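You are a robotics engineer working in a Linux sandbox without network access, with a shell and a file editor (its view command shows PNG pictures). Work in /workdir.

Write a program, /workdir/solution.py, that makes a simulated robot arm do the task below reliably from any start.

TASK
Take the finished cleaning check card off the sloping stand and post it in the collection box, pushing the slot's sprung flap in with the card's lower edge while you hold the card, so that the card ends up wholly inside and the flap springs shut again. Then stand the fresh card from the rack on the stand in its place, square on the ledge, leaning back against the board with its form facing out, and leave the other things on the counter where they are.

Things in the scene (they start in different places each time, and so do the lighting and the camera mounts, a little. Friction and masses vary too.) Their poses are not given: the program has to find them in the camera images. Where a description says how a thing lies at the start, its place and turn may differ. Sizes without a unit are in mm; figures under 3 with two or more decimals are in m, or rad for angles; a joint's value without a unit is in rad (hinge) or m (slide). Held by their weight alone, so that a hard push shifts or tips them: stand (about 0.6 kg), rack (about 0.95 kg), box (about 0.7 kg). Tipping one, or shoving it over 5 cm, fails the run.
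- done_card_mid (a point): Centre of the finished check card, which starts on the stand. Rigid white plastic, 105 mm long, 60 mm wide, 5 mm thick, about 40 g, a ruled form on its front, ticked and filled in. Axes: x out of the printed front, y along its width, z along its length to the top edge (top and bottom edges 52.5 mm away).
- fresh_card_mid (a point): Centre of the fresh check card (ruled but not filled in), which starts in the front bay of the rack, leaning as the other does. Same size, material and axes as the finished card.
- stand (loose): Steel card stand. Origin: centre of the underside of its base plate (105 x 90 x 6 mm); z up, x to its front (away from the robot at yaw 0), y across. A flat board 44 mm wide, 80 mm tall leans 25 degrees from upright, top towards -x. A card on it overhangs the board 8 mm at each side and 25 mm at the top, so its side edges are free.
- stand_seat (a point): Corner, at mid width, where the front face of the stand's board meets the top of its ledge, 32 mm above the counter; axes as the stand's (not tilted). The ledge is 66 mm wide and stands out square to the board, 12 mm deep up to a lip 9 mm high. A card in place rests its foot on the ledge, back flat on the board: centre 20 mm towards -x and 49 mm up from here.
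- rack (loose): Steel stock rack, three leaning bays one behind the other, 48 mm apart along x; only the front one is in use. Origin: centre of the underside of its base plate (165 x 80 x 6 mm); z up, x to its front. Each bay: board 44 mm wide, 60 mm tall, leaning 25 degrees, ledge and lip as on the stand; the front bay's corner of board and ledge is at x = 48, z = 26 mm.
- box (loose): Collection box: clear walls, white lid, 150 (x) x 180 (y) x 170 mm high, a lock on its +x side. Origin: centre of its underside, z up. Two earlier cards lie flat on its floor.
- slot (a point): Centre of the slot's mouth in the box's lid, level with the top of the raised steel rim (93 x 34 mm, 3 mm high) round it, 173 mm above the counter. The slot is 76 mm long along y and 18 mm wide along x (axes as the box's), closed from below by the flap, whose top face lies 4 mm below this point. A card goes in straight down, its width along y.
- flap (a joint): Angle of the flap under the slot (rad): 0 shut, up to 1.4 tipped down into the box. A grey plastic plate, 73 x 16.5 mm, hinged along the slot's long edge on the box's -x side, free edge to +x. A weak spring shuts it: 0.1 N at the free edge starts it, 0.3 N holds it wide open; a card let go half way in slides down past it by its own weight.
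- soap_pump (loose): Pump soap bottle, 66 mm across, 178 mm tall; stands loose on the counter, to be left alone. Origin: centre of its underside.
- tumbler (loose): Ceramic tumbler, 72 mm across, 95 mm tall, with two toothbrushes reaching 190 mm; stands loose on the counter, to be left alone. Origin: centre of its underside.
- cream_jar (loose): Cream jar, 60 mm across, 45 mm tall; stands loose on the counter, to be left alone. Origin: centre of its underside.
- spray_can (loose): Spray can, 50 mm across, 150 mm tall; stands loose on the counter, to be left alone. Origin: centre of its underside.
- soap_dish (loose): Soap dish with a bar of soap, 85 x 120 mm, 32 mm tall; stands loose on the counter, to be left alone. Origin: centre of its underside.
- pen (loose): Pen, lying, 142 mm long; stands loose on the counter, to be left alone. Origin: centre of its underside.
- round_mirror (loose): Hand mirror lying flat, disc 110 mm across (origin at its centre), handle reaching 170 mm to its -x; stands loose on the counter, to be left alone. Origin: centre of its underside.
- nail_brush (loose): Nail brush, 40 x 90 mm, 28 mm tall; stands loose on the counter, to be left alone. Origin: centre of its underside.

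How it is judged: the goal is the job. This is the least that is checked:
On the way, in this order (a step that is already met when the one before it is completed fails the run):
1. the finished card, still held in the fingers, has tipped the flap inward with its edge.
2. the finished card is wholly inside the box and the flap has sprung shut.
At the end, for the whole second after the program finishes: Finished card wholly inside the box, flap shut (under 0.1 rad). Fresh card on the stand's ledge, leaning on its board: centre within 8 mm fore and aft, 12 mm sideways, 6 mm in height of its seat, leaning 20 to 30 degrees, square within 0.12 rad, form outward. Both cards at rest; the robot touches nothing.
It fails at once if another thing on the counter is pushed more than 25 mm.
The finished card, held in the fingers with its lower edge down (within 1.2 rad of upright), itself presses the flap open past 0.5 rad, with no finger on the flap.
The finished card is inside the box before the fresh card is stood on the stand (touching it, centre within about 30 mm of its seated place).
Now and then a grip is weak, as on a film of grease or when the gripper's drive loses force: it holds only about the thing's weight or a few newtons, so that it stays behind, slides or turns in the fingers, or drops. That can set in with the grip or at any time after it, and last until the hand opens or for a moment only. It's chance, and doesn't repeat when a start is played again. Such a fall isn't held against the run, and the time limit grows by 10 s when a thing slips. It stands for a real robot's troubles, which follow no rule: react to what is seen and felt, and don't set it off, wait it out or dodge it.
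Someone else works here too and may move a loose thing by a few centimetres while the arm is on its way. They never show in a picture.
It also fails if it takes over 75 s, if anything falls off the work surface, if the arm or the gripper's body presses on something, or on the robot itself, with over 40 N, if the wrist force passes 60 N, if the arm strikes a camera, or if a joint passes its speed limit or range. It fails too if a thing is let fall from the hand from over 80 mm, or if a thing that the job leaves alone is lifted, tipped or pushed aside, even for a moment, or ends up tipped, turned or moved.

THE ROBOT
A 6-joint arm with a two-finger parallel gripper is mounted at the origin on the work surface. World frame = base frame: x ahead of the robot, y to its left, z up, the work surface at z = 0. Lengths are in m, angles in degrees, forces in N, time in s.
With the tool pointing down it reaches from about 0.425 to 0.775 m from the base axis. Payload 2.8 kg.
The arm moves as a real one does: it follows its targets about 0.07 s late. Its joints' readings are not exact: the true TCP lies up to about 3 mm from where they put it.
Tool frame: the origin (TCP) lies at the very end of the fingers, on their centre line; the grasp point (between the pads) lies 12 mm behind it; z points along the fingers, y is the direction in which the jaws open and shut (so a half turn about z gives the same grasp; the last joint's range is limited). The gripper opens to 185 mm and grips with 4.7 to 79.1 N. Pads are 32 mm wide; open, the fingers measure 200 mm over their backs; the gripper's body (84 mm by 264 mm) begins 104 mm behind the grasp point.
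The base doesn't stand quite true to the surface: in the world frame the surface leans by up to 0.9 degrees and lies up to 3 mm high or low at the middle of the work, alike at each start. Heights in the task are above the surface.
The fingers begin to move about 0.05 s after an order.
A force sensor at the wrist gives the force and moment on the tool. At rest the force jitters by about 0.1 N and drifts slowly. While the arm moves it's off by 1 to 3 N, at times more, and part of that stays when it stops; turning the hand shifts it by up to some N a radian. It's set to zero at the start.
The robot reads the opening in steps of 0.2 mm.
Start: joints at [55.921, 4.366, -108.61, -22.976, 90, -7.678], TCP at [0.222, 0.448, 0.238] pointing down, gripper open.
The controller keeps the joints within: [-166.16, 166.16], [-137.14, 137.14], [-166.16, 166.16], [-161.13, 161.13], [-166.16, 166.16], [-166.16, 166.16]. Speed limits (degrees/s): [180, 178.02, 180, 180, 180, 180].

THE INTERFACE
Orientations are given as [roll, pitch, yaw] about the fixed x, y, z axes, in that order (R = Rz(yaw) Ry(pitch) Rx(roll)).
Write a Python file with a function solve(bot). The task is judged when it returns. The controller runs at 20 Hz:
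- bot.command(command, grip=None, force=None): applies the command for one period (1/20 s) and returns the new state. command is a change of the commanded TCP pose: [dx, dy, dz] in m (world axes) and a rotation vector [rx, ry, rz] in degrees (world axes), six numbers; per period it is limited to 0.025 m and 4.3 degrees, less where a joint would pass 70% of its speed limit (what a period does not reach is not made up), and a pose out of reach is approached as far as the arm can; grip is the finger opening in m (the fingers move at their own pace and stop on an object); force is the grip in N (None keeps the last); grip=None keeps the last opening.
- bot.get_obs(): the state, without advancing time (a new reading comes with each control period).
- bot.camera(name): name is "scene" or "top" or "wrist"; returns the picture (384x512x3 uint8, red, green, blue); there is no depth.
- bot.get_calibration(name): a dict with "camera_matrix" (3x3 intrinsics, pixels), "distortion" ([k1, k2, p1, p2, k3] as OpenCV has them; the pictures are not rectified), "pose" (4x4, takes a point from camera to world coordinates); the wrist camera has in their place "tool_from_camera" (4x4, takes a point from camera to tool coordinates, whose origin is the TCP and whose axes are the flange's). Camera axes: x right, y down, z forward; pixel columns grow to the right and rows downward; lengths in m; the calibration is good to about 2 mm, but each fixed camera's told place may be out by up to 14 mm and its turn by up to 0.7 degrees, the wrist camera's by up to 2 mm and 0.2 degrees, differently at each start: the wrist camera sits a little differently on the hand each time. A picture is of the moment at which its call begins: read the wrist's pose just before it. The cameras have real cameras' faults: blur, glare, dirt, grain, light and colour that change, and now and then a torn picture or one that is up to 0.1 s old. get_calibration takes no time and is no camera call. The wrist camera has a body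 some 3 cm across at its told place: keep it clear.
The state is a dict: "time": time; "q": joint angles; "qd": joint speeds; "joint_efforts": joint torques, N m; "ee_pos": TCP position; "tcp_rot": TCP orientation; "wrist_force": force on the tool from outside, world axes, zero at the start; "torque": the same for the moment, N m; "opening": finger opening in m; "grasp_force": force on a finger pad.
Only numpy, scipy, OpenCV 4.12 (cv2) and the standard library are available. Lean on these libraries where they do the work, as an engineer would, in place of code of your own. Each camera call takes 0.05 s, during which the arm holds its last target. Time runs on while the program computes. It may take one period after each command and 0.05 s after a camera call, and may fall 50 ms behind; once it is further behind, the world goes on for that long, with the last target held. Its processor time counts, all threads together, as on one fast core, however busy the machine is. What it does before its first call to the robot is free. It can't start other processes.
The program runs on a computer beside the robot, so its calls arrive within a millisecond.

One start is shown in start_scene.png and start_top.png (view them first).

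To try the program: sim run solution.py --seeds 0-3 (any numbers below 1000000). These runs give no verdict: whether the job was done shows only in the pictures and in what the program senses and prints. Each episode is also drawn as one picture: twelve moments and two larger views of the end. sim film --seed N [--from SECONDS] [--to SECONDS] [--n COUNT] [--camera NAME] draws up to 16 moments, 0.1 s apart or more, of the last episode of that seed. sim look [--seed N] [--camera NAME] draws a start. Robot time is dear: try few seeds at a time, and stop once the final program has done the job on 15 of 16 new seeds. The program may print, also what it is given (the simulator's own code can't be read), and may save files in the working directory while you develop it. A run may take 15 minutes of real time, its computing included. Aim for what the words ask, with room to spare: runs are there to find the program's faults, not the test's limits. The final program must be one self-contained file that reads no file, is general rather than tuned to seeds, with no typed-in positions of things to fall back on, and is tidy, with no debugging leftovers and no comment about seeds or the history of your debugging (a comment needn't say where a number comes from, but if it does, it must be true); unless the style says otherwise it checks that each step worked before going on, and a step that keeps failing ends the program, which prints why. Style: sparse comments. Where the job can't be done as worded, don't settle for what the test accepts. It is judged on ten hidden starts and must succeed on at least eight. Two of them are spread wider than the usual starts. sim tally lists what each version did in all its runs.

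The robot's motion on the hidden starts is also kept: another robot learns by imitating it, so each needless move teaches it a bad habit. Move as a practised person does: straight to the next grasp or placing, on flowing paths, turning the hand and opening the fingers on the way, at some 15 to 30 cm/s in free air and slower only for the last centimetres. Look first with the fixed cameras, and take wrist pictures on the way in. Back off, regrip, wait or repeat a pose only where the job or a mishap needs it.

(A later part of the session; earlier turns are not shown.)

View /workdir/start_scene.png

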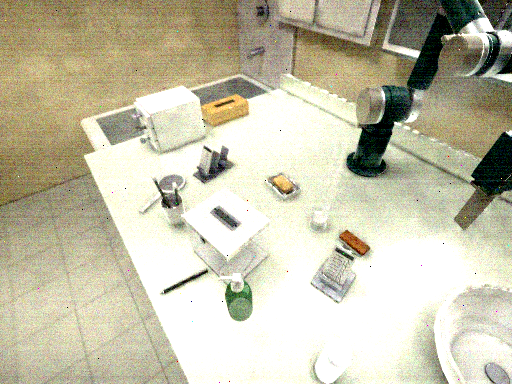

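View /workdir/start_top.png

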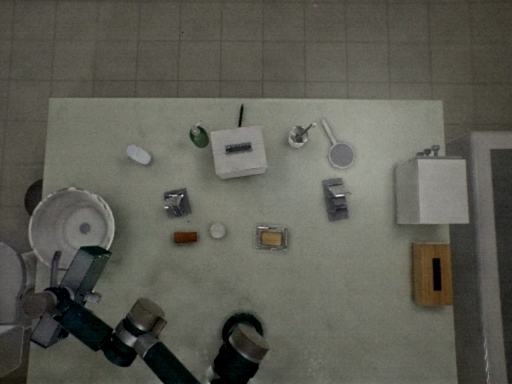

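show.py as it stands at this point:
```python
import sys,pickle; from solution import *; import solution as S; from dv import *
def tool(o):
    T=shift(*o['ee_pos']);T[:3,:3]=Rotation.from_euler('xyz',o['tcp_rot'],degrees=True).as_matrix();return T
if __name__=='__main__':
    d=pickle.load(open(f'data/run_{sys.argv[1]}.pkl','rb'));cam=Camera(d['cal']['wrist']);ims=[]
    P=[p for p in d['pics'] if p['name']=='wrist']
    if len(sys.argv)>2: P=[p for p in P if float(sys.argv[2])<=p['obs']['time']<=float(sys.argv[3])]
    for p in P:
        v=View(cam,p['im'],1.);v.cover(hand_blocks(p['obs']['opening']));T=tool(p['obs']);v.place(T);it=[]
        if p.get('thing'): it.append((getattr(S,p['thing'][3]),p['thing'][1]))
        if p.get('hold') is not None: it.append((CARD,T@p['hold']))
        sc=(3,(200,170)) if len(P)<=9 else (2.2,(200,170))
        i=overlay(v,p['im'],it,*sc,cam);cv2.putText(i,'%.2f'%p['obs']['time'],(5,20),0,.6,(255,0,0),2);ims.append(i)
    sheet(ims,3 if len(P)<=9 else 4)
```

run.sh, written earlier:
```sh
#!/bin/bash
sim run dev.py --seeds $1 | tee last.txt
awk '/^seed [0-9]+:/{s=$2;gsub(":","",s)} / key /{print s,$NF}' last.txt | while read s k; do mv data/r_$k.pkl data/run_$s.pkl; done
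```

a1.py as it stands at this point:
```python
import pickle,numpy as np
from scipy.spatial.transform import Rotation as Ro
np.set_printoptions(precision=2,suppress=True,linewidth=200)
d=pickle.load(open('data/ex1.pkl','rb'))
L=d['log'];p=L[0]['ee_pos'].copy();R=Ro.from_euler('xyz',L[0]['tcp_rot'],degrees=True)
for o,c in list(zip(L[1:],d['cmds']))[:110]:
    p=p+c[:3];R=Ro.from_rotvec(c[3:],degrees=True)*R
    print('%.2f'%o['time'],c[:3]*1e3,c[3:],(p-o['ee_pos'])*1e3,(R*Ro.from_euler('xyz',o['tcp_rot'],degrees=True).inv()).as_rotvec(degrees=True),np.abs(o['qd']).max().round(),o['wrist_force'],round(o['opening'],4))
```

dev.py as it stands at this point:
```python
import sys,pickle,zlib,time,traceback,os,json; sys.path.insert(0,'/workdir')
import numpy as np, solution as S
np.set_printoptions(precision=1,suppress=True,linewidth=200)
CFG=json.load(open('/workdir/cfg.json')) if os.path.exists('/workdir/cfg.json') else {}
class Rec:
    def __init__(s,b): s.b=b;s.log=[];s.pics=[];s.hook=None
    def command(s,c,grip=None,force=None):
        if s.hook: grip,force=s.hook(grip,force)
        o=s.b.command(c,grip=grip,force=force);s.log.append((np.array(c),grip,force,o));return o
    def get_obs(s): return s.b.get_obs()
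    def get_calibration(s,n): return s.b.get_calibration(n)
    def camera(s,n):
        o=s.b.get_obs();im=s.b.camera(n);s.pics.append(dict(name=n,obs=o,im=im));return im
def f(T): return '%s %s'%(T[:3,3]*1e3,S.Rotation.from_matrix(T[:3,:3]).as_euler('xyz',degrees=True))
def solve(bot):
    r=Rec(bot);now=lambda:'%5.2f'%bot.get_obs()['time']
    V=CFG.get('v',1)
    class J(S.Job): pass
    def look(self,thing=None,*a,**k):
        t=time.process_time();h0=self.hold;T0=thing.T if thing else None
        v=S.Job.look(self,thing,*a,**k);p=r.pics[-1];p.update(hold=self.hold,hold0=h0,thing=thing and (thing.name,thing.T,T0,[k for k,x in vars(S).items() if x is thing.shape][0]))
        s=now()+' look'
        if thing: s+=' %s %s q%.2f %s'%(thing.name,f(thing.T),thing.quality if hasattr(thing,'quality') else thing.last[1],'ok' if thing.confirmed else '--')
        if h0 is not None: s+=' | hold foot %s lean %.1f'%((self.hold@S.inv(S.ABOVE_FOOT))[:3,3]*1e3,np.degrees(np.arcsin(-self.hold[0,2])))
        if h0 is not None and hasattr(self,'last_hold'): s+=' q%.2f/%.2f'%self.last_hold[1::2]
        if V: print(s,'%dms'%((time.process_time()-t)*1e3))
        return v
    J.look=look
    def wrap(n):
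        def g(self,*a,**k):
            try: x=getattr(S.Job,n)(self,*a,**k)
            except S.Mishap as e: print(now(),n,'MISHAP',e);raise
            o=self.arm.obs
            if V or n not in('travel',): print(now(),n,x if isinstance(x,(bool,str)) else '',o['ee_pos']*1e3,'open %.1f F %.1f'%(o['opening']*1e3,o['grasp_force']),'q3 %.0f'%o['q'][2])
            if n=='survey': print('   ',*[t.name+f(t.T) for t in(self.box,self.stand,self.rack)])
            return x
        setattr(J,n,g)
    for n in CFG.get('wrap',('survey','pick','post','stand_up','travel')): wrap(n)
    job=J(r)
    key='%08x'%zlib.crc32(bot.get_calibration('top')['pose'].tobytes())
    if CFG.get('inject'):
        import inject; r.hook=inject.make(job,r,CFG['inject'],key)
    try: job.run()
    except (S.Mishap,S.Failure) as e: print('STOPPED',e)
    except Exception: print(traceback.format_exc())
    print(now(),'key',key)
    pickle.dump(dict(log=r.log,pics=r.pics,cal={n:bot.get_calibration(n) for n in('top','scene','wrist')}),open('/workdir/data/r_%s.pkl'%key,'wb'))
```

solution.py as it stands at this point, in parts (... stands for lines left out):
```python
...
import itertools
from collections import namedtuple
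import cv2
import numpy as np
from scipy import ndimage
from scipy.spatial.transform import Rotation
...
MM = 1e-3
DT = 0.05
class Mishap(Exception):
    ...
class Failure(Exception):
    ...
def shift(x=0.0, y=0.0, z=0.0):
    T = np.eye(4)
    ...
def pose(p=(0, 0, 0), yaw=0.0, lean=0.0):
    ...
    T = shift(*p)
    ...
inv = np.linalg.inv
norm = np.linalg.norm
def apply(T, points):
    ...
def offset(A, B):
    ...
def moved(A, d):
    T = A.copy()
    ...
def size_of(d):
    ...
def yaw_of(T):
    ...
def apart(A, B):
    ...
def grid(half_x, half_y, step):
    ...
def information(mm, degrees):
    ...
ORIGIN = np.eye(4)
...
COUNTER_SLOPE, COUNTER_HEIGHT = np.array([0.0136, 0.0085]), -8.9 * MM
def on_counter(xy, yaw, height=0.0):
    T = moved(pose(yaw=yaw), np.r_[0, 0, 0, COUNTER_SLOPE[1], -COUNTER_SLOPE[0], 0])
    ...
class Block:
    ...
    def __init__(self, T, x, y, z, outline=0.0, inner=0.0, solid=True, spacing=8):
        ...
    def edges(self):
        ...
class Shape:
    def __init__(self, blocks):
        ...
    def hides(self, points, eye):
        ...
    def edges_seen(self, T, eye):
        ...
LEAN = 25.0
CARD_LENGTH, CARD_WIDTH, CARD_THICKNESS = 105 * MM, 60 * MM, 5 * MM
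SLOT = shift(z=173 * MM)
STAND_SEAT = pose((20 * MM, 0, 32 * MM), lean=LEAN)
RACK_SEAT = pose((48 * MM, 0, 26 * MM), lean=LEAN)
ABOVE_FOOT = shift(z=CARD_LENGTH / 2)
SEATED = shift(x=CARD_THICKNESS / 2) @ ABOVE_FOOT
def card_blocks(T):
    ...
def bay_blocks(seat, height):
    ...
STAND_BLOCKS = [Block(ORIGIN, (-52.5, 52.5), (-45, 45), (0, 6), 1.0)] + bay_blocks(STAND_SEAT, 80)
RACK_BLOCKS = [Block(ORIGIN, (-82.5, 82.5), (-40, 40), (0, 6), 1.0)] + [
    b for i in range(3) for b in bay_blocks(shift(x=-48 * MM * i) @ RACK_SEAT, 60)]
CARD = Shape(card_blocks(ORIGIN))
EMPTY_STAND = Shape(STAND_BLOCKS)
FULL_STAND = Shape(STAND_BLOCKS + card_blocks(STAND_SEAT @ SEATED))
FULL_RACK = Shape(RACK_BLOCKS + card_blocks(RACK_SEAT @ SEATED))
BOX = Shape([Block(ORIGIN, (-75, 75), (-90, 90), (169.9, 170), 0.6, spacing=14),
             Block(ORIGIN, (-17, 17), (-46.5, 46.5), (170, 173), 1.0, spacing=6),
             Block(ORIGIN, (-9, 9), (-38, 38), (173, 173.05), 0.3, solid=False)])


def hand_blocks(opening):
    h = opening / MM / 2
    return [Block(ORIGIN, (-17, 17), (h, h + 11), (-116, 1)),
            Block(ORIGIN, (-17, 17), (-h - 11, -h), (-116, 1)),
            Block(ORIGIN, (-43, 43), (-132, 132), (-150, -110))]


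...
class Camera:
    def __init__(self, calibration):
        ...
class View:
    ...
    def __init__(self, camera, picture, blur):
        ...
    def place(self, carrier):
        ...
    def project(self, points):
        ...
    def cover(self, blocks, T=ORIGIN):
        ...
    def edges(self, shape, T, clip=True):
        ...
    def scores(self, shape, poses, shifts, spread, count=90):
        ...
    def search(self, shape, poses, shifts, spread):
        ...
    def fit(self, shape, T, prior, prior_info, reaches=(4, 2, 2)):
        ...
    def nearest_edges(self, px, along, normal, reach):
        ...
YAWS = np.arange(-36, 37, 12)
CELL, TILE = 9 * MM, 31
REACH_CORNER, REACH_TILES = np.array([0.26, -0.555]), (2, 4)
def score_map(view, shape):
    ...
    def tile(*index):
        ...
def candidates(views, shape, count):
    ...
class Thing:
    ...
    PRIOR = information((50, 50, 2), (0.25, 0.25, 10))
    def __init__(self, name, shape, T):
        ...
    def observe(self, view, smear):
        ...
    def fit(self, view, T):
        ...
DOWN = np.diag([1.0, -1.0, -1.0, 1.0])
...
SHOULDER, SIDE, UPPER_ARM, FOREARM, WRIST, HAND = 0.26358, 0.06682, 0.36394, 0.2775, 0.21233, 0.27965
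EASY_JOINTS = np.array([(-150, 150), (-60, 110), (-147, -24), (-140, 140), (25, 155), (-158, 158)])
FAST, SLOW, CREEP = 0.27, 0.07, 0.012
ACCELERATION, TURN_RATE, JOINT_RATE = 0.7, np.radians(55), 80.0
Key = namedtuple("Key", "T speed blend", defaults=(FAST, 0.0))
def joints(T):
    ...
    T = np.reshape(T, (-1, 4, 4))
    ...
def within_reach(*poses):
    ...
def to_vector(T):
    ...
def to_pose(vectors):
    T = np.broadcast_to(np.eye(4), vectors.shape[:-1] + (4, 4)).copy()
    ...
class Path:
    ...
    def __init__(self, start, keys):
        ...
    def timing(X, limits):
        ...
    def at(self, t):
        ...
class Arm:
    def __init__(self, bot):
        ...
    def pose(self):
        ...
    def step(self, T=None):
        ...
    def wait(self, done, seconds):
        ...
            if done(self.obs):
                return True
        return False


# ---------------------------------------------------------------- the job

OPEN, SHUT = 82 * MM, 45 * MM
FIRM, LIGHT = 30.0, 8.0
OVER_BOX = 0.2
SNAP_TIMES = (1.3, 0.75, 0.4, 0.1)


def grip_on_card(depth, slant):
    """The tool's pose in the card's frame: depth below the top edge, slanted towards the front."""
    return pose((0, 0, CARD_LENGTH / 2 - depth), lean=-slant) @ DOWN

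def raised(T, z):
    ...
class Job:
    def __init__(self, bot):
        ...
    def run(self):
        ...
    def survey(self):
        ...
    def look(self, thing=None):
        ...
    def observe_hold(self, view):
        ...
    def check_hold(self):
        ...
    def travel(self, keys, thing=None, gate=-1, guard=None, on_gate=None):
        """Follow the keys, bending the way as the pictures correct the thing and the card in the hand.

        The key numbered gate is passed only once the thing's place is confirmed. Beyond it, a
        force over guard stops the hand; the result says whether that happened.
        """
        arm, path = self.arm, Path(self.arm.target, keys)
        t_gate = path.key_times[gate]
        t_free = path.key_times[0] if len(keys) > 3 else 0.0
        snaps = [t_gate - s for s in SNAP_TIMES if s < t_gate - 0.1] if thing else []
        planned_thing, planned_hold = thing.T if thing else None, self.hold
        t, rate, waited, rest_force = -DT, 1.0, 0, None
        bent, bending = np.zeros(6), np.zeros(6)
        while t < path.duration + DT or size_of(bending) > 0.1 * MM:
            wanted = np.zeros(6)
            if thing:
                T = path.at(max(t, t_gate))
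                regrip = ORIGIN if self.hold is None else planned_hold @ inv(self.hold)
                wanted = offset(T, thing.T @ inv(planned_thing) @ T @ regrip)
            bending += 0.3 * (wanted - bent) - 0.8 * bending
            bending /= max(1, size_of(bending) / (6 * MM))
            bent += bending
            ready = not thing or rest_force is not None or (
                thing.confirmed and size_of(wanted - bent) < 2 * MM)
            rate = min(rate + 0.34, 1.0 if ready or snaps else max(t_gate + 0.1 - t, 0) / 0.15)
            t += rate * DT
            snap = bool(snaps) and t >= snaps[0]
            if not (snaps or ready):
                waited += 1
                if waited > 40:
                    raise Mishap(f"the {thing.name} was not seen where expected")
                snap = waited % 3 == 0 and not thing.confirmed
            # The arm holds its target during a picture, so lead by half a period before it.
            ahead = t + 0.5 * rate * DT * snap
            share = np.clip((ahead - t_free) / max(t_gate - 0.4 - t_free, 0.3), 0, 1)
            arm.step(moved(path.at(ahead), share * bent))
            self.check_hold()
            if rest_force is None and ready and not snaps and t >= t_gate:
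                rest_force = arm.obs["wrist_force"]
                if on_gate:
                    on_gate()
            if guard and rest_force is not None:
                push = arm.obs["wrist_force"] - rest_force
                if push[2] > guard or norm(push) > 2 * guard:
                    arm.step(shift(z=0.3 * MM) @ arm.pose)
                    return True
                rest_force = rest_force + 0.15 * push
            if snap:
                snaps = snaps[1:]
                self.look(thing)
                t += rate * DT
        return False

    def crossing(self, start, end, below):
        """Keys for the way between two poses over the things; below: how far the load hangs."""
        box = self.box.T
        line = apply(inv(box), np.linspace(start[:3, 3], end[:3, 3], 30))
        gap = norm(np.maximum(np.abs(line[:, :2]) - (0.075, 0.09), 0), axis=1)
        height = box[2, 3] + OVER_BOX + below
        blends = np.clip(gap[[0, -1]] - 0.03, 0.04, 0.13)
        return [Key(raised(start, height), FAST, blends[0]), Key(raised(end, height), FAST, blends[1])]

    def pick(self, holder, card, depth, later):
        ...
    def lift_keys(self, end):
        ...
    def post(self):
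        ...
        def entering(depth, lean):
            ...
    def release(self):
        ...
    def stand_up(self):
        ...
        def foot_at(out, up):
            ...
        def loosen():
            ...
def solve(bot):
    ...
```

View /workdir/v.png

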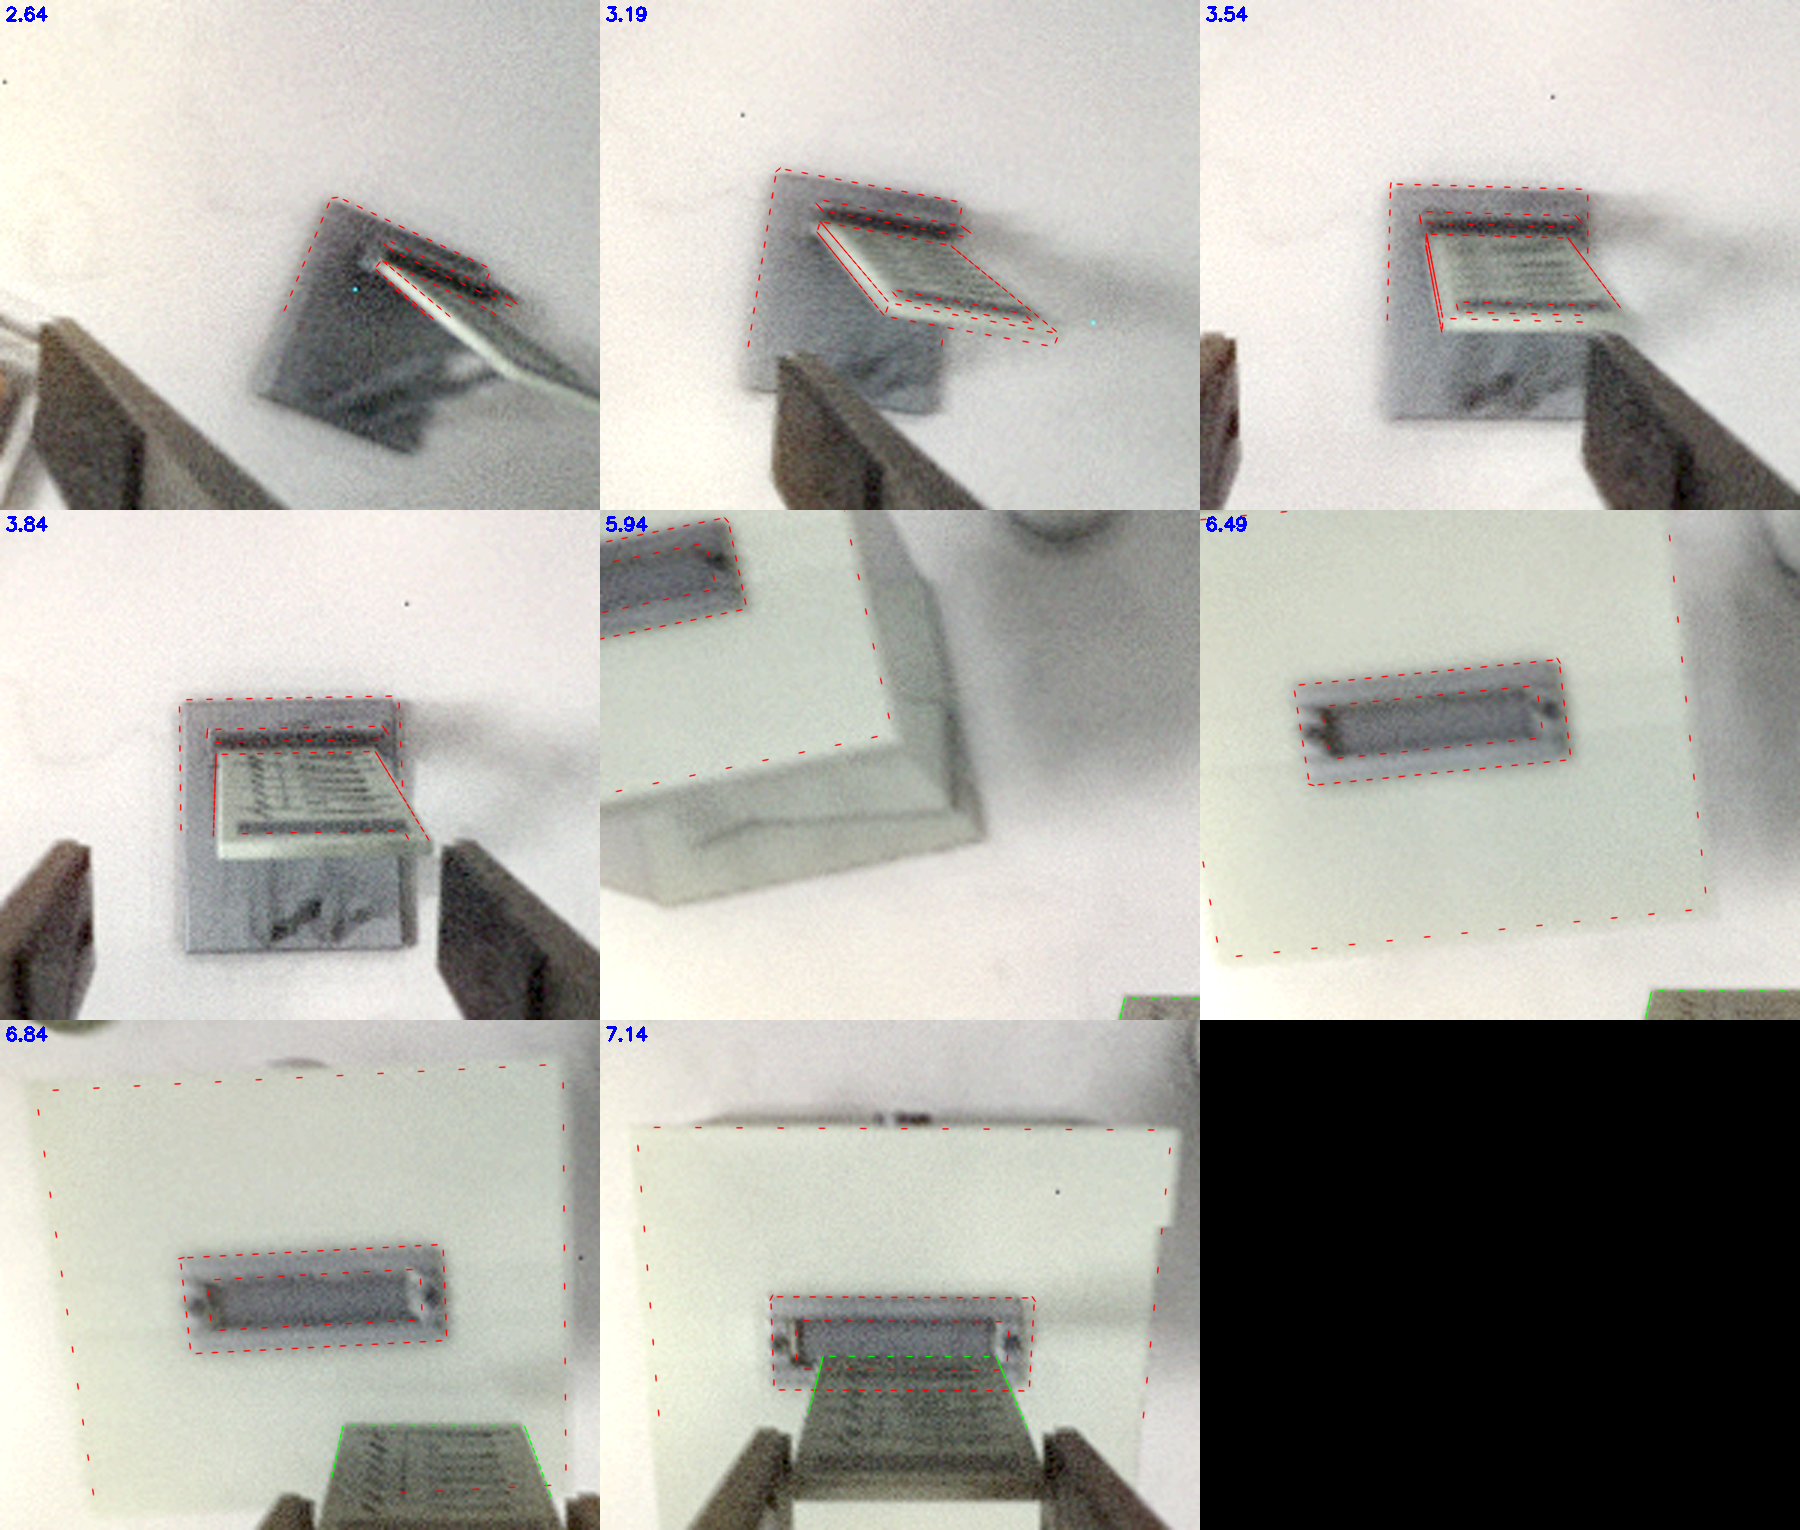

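```bash
cd /workdir; python3 - <<'E'
s=open('solution.py').read()
s=s.replace("Block(ORIGIN, (-43, 43), (-132, 132), (-150, -110))]","Block(ORIGIN, (-40, 18), (-132, 132), (-170, -110))]")
open('solution.py','w').write(s)
E
cat > t4.py <<'E'
from show import *
np.set_printoptions(precision=2,suppress=True,linewidth=200)
d=pickle.load(open('data/ex1.pkl','rb'));cam=Camera(d['cal']['wrist'])
pics=[(p[0],p[1]) for p in d['pics'][5:8]]+[(p['obs'],p['im']) for p in pickle.load(open('data/run_1.pkl','rb'))['pics'][-3:-1]]
for o,im in pics:
    v=View(cam,im,1.);v.cover(hand_blocks(o['opening']));v.place(tool(o))
    T0=on_counter(np.array([.640,-.01]),12.5);T0,_=v.search(BOX,[T0],grid(.006,.006,.001),0)
    rim=Shape([Block(ORIGIN, (-17, 17), (-46.5, 46.5), (170, 173), 1.0, spacing=4)])
    T,q=v.fit(rim,T0,T0,information((50,50,50),(.1,.1,10)));print('rim',T[:3,3]*1e3,q)
    for e in (0,.5,1,1.5,2,3):
        lid=Shape([Block(ORIGIN, (-75-e, 75+e), (-90-e, 90+e), (169.9, 170), 1.0, spacing=6)])
        T,q=v.fit(lid,T0,T0,information((50,50,50),(.1,.1,10)));print('  lid',e,T[:3,3]*1e3,round(q,2))
E
python3 t4.py; sim film --seed 1 --from 6.9 --to 7.9 --n 4 --camera scene
```

```text
rim [642.05  -9.73   3.92] 0.9319334266677736
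  lid 0 [642.39  -7.74   9.63] 0.67
  lid 0.5 [642.05  -7.9    7.76] 0.68
  lid 1 [641.7   -8.06   5.89] 0.71
  lid 1.5 [641.37  -8.21   4.  ] 0.72
  lid 2 [641.01  -8.38   2.15] 0.71
  lid 3 [640.37  -8.69  -1.66] 0.72
rim [640.75 -13.36   6.4 ] 0.9874498809085173
  lid 0 [639.18 -10.18  10.16] 0.64
  lid 0.5 [639.41 -10.69   8.15] 0.64
  lid 1 [639.64 -11.19   6.2 ] 0.65
  lid 1.5 [639.88 -11.7    4.22] 0.65
  lid 2 [640.11 -12.21   2.25] 0.64
  lid 3 [640.58 -13.24  -1.7 ] 0.64
rim [640.82 -13.54   2.59] 0.9634519428820223
  lid 0 [639.96 -12.5    9.46] 0.46
  lid 0.5 [640.25 -12.96   8.16] 0.5
  lid 1 [640.51 -13.39   6.8 ] 0.49
  lid 1.5 [640.12 -10.99   5.01] 0.8
  lid 2 [640.41 -11.46   3.7 ] 0.8
  lid 3 [640.91 -12.44   0.69] 0.81
rim [638.95 -11.76  13.9 ] 0.7241706876084208
  lid 0 [637.49  -9.6    6.34] 0.51
  lid 0.5 [638.32  -8.99   4.57] 0.45
  lid 1 [640.08  -9.01   5.07] 0.34
  lid 1.5 [640.76  -8.82   4.06] 0.33
  lid 2 [639.98 -11.2    6.98] 0.53
  lid 3 [640.6  -10.01   2.89] 0.54
rim [642.86  -8.92  16.88] 0.7086249930518014
  lid 0 [642.88  -9.58  11.23] 0.4
  lid 0.5 [642.07  -9.48   9.98] 0.48
  lid 1 [641.57  -9.42   7.81] 0.47
  lid 1.5 [641.6   -9.32   6.1 ] 0.48
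  lid 2 [641.39  -9.18   4.26] 0.48
  lid 3 [640.98  -8.86   1.1 ] 0.45
picture: /workdir/pics/part_0_1.png
```

```bash
cd /workdir; python3 - <<'E'
s=open('solution.py').read()
def rep(a,b):
    global s
    assert a in s,a
    s=s.replace(a,b)
rep("Block(ORIGIN, (-75, 75), (-90, 90), (169.9, 170), 0.6, spacing=14)","Block(ORIGIN, (-77, 77), (-92, 92), (160, 170), 0.5, spacing=14)")
rep("FIRM, LIGHT = 30.0, 8.0","FIRM, LIGHT = 18.0, 7.0")
rep("OPEN, SHUT = 82 * MM","OPEN, SHUT = 78 * MM")
rep("""        t_free = path.key_times[0] if len(keys) > 3 else 0.0
        snaps = [t_gate - s for s in SNAP_TIMES if s < t_gate - 0.1] if thing else []
""","""        t_clear = min(path.key_times[1] if self.hold is not None else 0.3, t_gate - 0.5)
        snaps = [t_gate - s for s in SNAP_TIMES if t_gate - s > t_clear - 0.3] if thing else []
""")
rep("""            ahead = t + 0.5 * rate * DT * snap
            share = np.clip((ahead - t_free) / max(t_gate - 0.4 - t_free, 0.3), 0, 1)
            arm.step(moved(path.at(ahead), share * bent))
""","""            arm.step(moved(path.at(t + 0.5 * rate * DT * snap), bent))
""")
rep("np.clip(gap[[0, -1]] - 0.03, 0.04, 0.13)","np.clip(gap[[0, -1]], 0.05, 0.15)")
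rep("SNAP_TIMES = (1.3, 0.75, 0.4, 0.1)","SNAP_TIMES = (1.2, 0.7, 0.35, 0.1)")
open('solution.py','w').write(s)
s=open('dev.py').read()
rep("    print(now(),'key',key)","    q=np.array([l[3]['q'] for l in r.log]);print('q range',q.min(0),q.max(0))\n    print(now(),'key',key)")
open('dev.py','w').write(s)
E
./run.sh 1-2
```

```text
seed 1: ran (17.99 s, 0.44 s of it while the program computed)
  peaks (forces smoothed over 0.04 s; joint_speed as a share of its limit): {'wrist_N': 6.42, 'joint_speed': 0.66}
  printed:
     0.54 survey  [222.  447.5 237.7] open 184.6 F 0.0 q3 -109
        box[640.3   7.8   0. ] [ 0.3 -0.9 12. ] stand[ 412.7 -283.7   -5.7] [ 0.5 -0.7 -4. ] rack[389.4 325.8  -0.9] [ 0.4 -0.8  4. ]
     2.84 look stand [ 413.2 -312.7   -5.7] [ 0.5 -0.7 -6.4] q0.67 -- 41ms
     3.34 look stand [ 414.4 -317.    -5.8] [ 0.5 -0.7 -5.9] q0.66 ok 37ms
     3.69 look stand [ 414.5 -304.3   -5.8] [ 0.6 -0.7 -5.5] q0.48 -- 35ms
     3.94 look stand [ 414.6 -303.5   -5.6] [ 0.6 -0.7 -3.2] q0.52 ok 33ms
     4.49 travel False [ 395.5 -304.3  112.6] open 78.0 F 0.0 q3 -143
     4.69 pick  [ 396.2 -303.8  112.7] open 59.5 F 18.1 q3 -143
     6.04 look box [641.2  -6.9  -0.2] [ 0.3 -0.9 12.7] q0.73 -- | hold foot [-38.5  -0.   94.4] lean -19.7 q0.73/0.97 64ms
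     6.54 look box [641.   -7.8  -0.1] [ 0.3 -0.9 12.7] q0.71 ok | hold foot [-32.9  -0.1 104.8] lean -18.8 q0.60/0.75 58ms
     6.89 look box [640.9  -8.7  -0.2] [ 0.3 -0.9 12.4] q0.57 ok | hold foot [-32.6  -0.  104.9] lean -18.7 q0.92/0.92 92ms
     7.14 look box [641.4  -8.4  -0.3] [ 0.3 -0.9 12.2] q0.57 ok | hold foot [-32.7  -0.  104.9] lean -18.7 q0.93/0.92 43ms
     8.64 travel False [636.4 -10.2 193.8] open 59.5 F 18.0 q3 -113
     8.79 post  [636.2 -10.1 193. ] open 71.1 F 0.0 q3 -113
     9.89 look rack [388.4 330.6  -0.8] [ 0.4 -0.8  1.1] q0.42 ok 52ms
    10.39 look rack [387.4 329.9  -0.8] [ 0.5 -0.8  1.3] q0.51 ok 47ms
    10.74 look rack [383.6 323.5  -1. ] [ 0.5 -0.8  1. ] q0.58 -- 43ms
    10.99 look rack [383.3 322.9  -1.1] [ 0.5 -0.8  1.1] q0.75 ok 37ms
    11.69 travel False [395.5 322.   98.6] open 78.0 F 0.0 q3 -141
    11.89 pick  [397.4 322.4  99.6] open 59.7 F 18.0 q3 -141
    14.49 look stand [ 414.4 -303.5   -5.6] [ 0.6 -0.7 -3.1] q0.67 ok | hold foot [-32.3  -0.1  87. ] lean -19.1 q0.74/0.98 43ms
    14.99 look stand [ 414.6 -302.8   -5.6] [ 0.6 -0.7 -3. ] q0.54 ok | hold foot [-32.4  -0.1  87. ] lean -19.1 q0.98/0.95 57ms
    15.34 look stand [ 414.3 -302.1   -5.7] [ 0.6 -0.7 -3. ] q0.51 ok | hold foot [-32.6  -0.1  87. ] lean -19.2 q0.99/0.96 72ms
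    15.59 look stand [ 414.1 -301.5   -5.7] [ 0.5 -0.7 -3.1] q0.75 ok | hold foot [-32.8  -0.1  86.9] lean -19.3 q0.99/0.94 44ms
    15.74 travel True [ 393.6 -303.3  134. ] open 59.8 F 7.0 q3 -157
    16.64 travel False [ 346.2 -302.3  192.7] open 78.0 F 0.0 q3 -161
    16.69 look 24ms
    16.69 stand_up  [ 346.2 -302.3  192.7] open 78.0 F 0.0 q3 -161
    q range [ -74.1  -37.6 -161.1 -138.1   77.4  -64.5] [  55.9   48.5 -102.2  -22.9  131.    37. ]
    16.69 key 99795c5b
seed 2: ran (17.87 s, 0.42 s of it while the program computed)
  peaks (forces smoothed over 0.04 s; joint_speed as a share of its limit): {'wrist_N': 5.25, 'joint_speed': 0.48}
  printed:
     0.52 survey  [222.  447.5 237.7] open 184.6 F 0.0 q3 -109
        box[537.3 -11.5  -1.7] [  0.6  -0.7 -12. ] stand[ 410.3 -197.8   -4.7] [  0.7  -0.6 -16. ] rack[423.5 401.3   0.3] [ 0.6 -0.7 -8. ]
     2.52 look stand [ 396.3 -209.3   -5.1] [  0.7  -0.6 -16.8] q0.61 -- 36ms
     3.02 look stand [ 395.9 -208.6   -5.2] [  0.7  -0.6 -15.9] q0.51 ok 41ms
     3.37 look stand [ 400.2 -216.1   -5.3] [  0.7  -0.6 -15.3] q0.61 -- 35ms
     3.62 look stand [ 400.4 -204.2   -4.8] [  0.7  -0.6 -13.3] q0.62 -- 46ms
     3.82 look stand [ 400.1 -204.2   -5.2] [  0.7  -0.6 -13.4] q0.60 ok 43ms
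     4.27 travel False [ 381.4 -201.9  113.2] open 78.0 F 0.0 q3 -143
     4.47 pick  [ 382.1 -201.5  113.2] open 59.5 F 18.1 q3 -143
     5.77 look box [529.6 -23.6  -2.1] [  0.6  -0.7 -11.9] q0.74 -- | hold foot [29.2 -0.2 89.2] lean 18.6 q0.71/0.77 71ms
     6.12 look box [529.4 -23.9  -1.9] [  0.6  -0.7 -12. ] q0.69 ok | hold foot [28.  -0.2 89.3] lean 18.0 q0.52/0.52 52ms
     6.37 look box [531.6 -22.3  -1.8] [  0.6  -0.7 -12.1] q0.70 ok | hold foot [28.7 -0.1 89.5] lean 18.1 q0.56/0.59 63ms
     7.82 travel False [530.  -23.7 180. ] open 59.5 F 18.0 q3 -85
     7.97 post  [530.  -23.6 179.8] open 71.1 F 0.0 q3 -85
     9.12 look rack [418.9 391.1   0.5] [  0.6  -0.7 -10.1] q0.63 -- 51ms
     9.62 look rack [418.9 391.1   0.5] [  0.6  -0.7 -10.1] q0.37 -- 38ms
     9.97 look rack [416.4 393.7   0.4] [  0.6  -0.7 -10.5] q0.75 ok 45ms
    10.22 look rack [416.8 394.2   0.4] [  0.6  -0.7 -10.8] q0.60 ok 39ms
    10.97 travel False [430.8 390.6 100.8] open 78.0 F 0.0 q3 -113
    11.17 pick  [431.2 390.7 101. ] open 59.8 F 18.0 q3 -113
    13.67 look stand [ 399.9 -204.4   -5.2] [  0.7  -0.6 -13.4] q0.59 ok | hold foot [26.9 -0.2 75.8] lean 20.0 q0.79/0.79 45ms
    14.17 look stand [ 396.8 -214.8   -5.3] [  0.7  -0.6 -12.8] q0.57 -- | hold foot [26.5 -0.4 75.7] lean 20.0 q0.90/0.92 80ms
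    14.52 look stand [ 395.4 -201.2   -5.2] [  0.7  -0.7 -13.6] q0.59 -- | hold foot [18.4 -0.4 82.5] lean 16.6 q0.64/0.91 50ms
    14.77 look stand [ 395.4 -201.7   -5.2] [  0.7  -0.6 -13.4] q0.74 ok | hold foot [13.3 -0.2 81.1] lean 12.7 q0.73/0.90 54ms
    15.62 travel True [ 388.9 -202.7  104.9] open 59.8 F 7.0 q3 -150
    16.52 travel False [ 374.8 -196.6  174.4] open 78.0 F 0.0 q3 -144
    16.57 look 21ms
    16.57 stand_up  [ 374.8 -196.6  174.4] open 78.0 F 0.0 q3 -144
    q range [ -40.6  -27.4 -149.9  -87.4   86.   -26.8] [ 55.9  29.  -69.   18.3  95.7  48.4]
    16.57 key 3fb02d13
seed 1 drawn, picture: /workdir/pics/film_27_1.png
seed 2 drawn, picture: /workdir/pics/film_27_2.png
2 run
```

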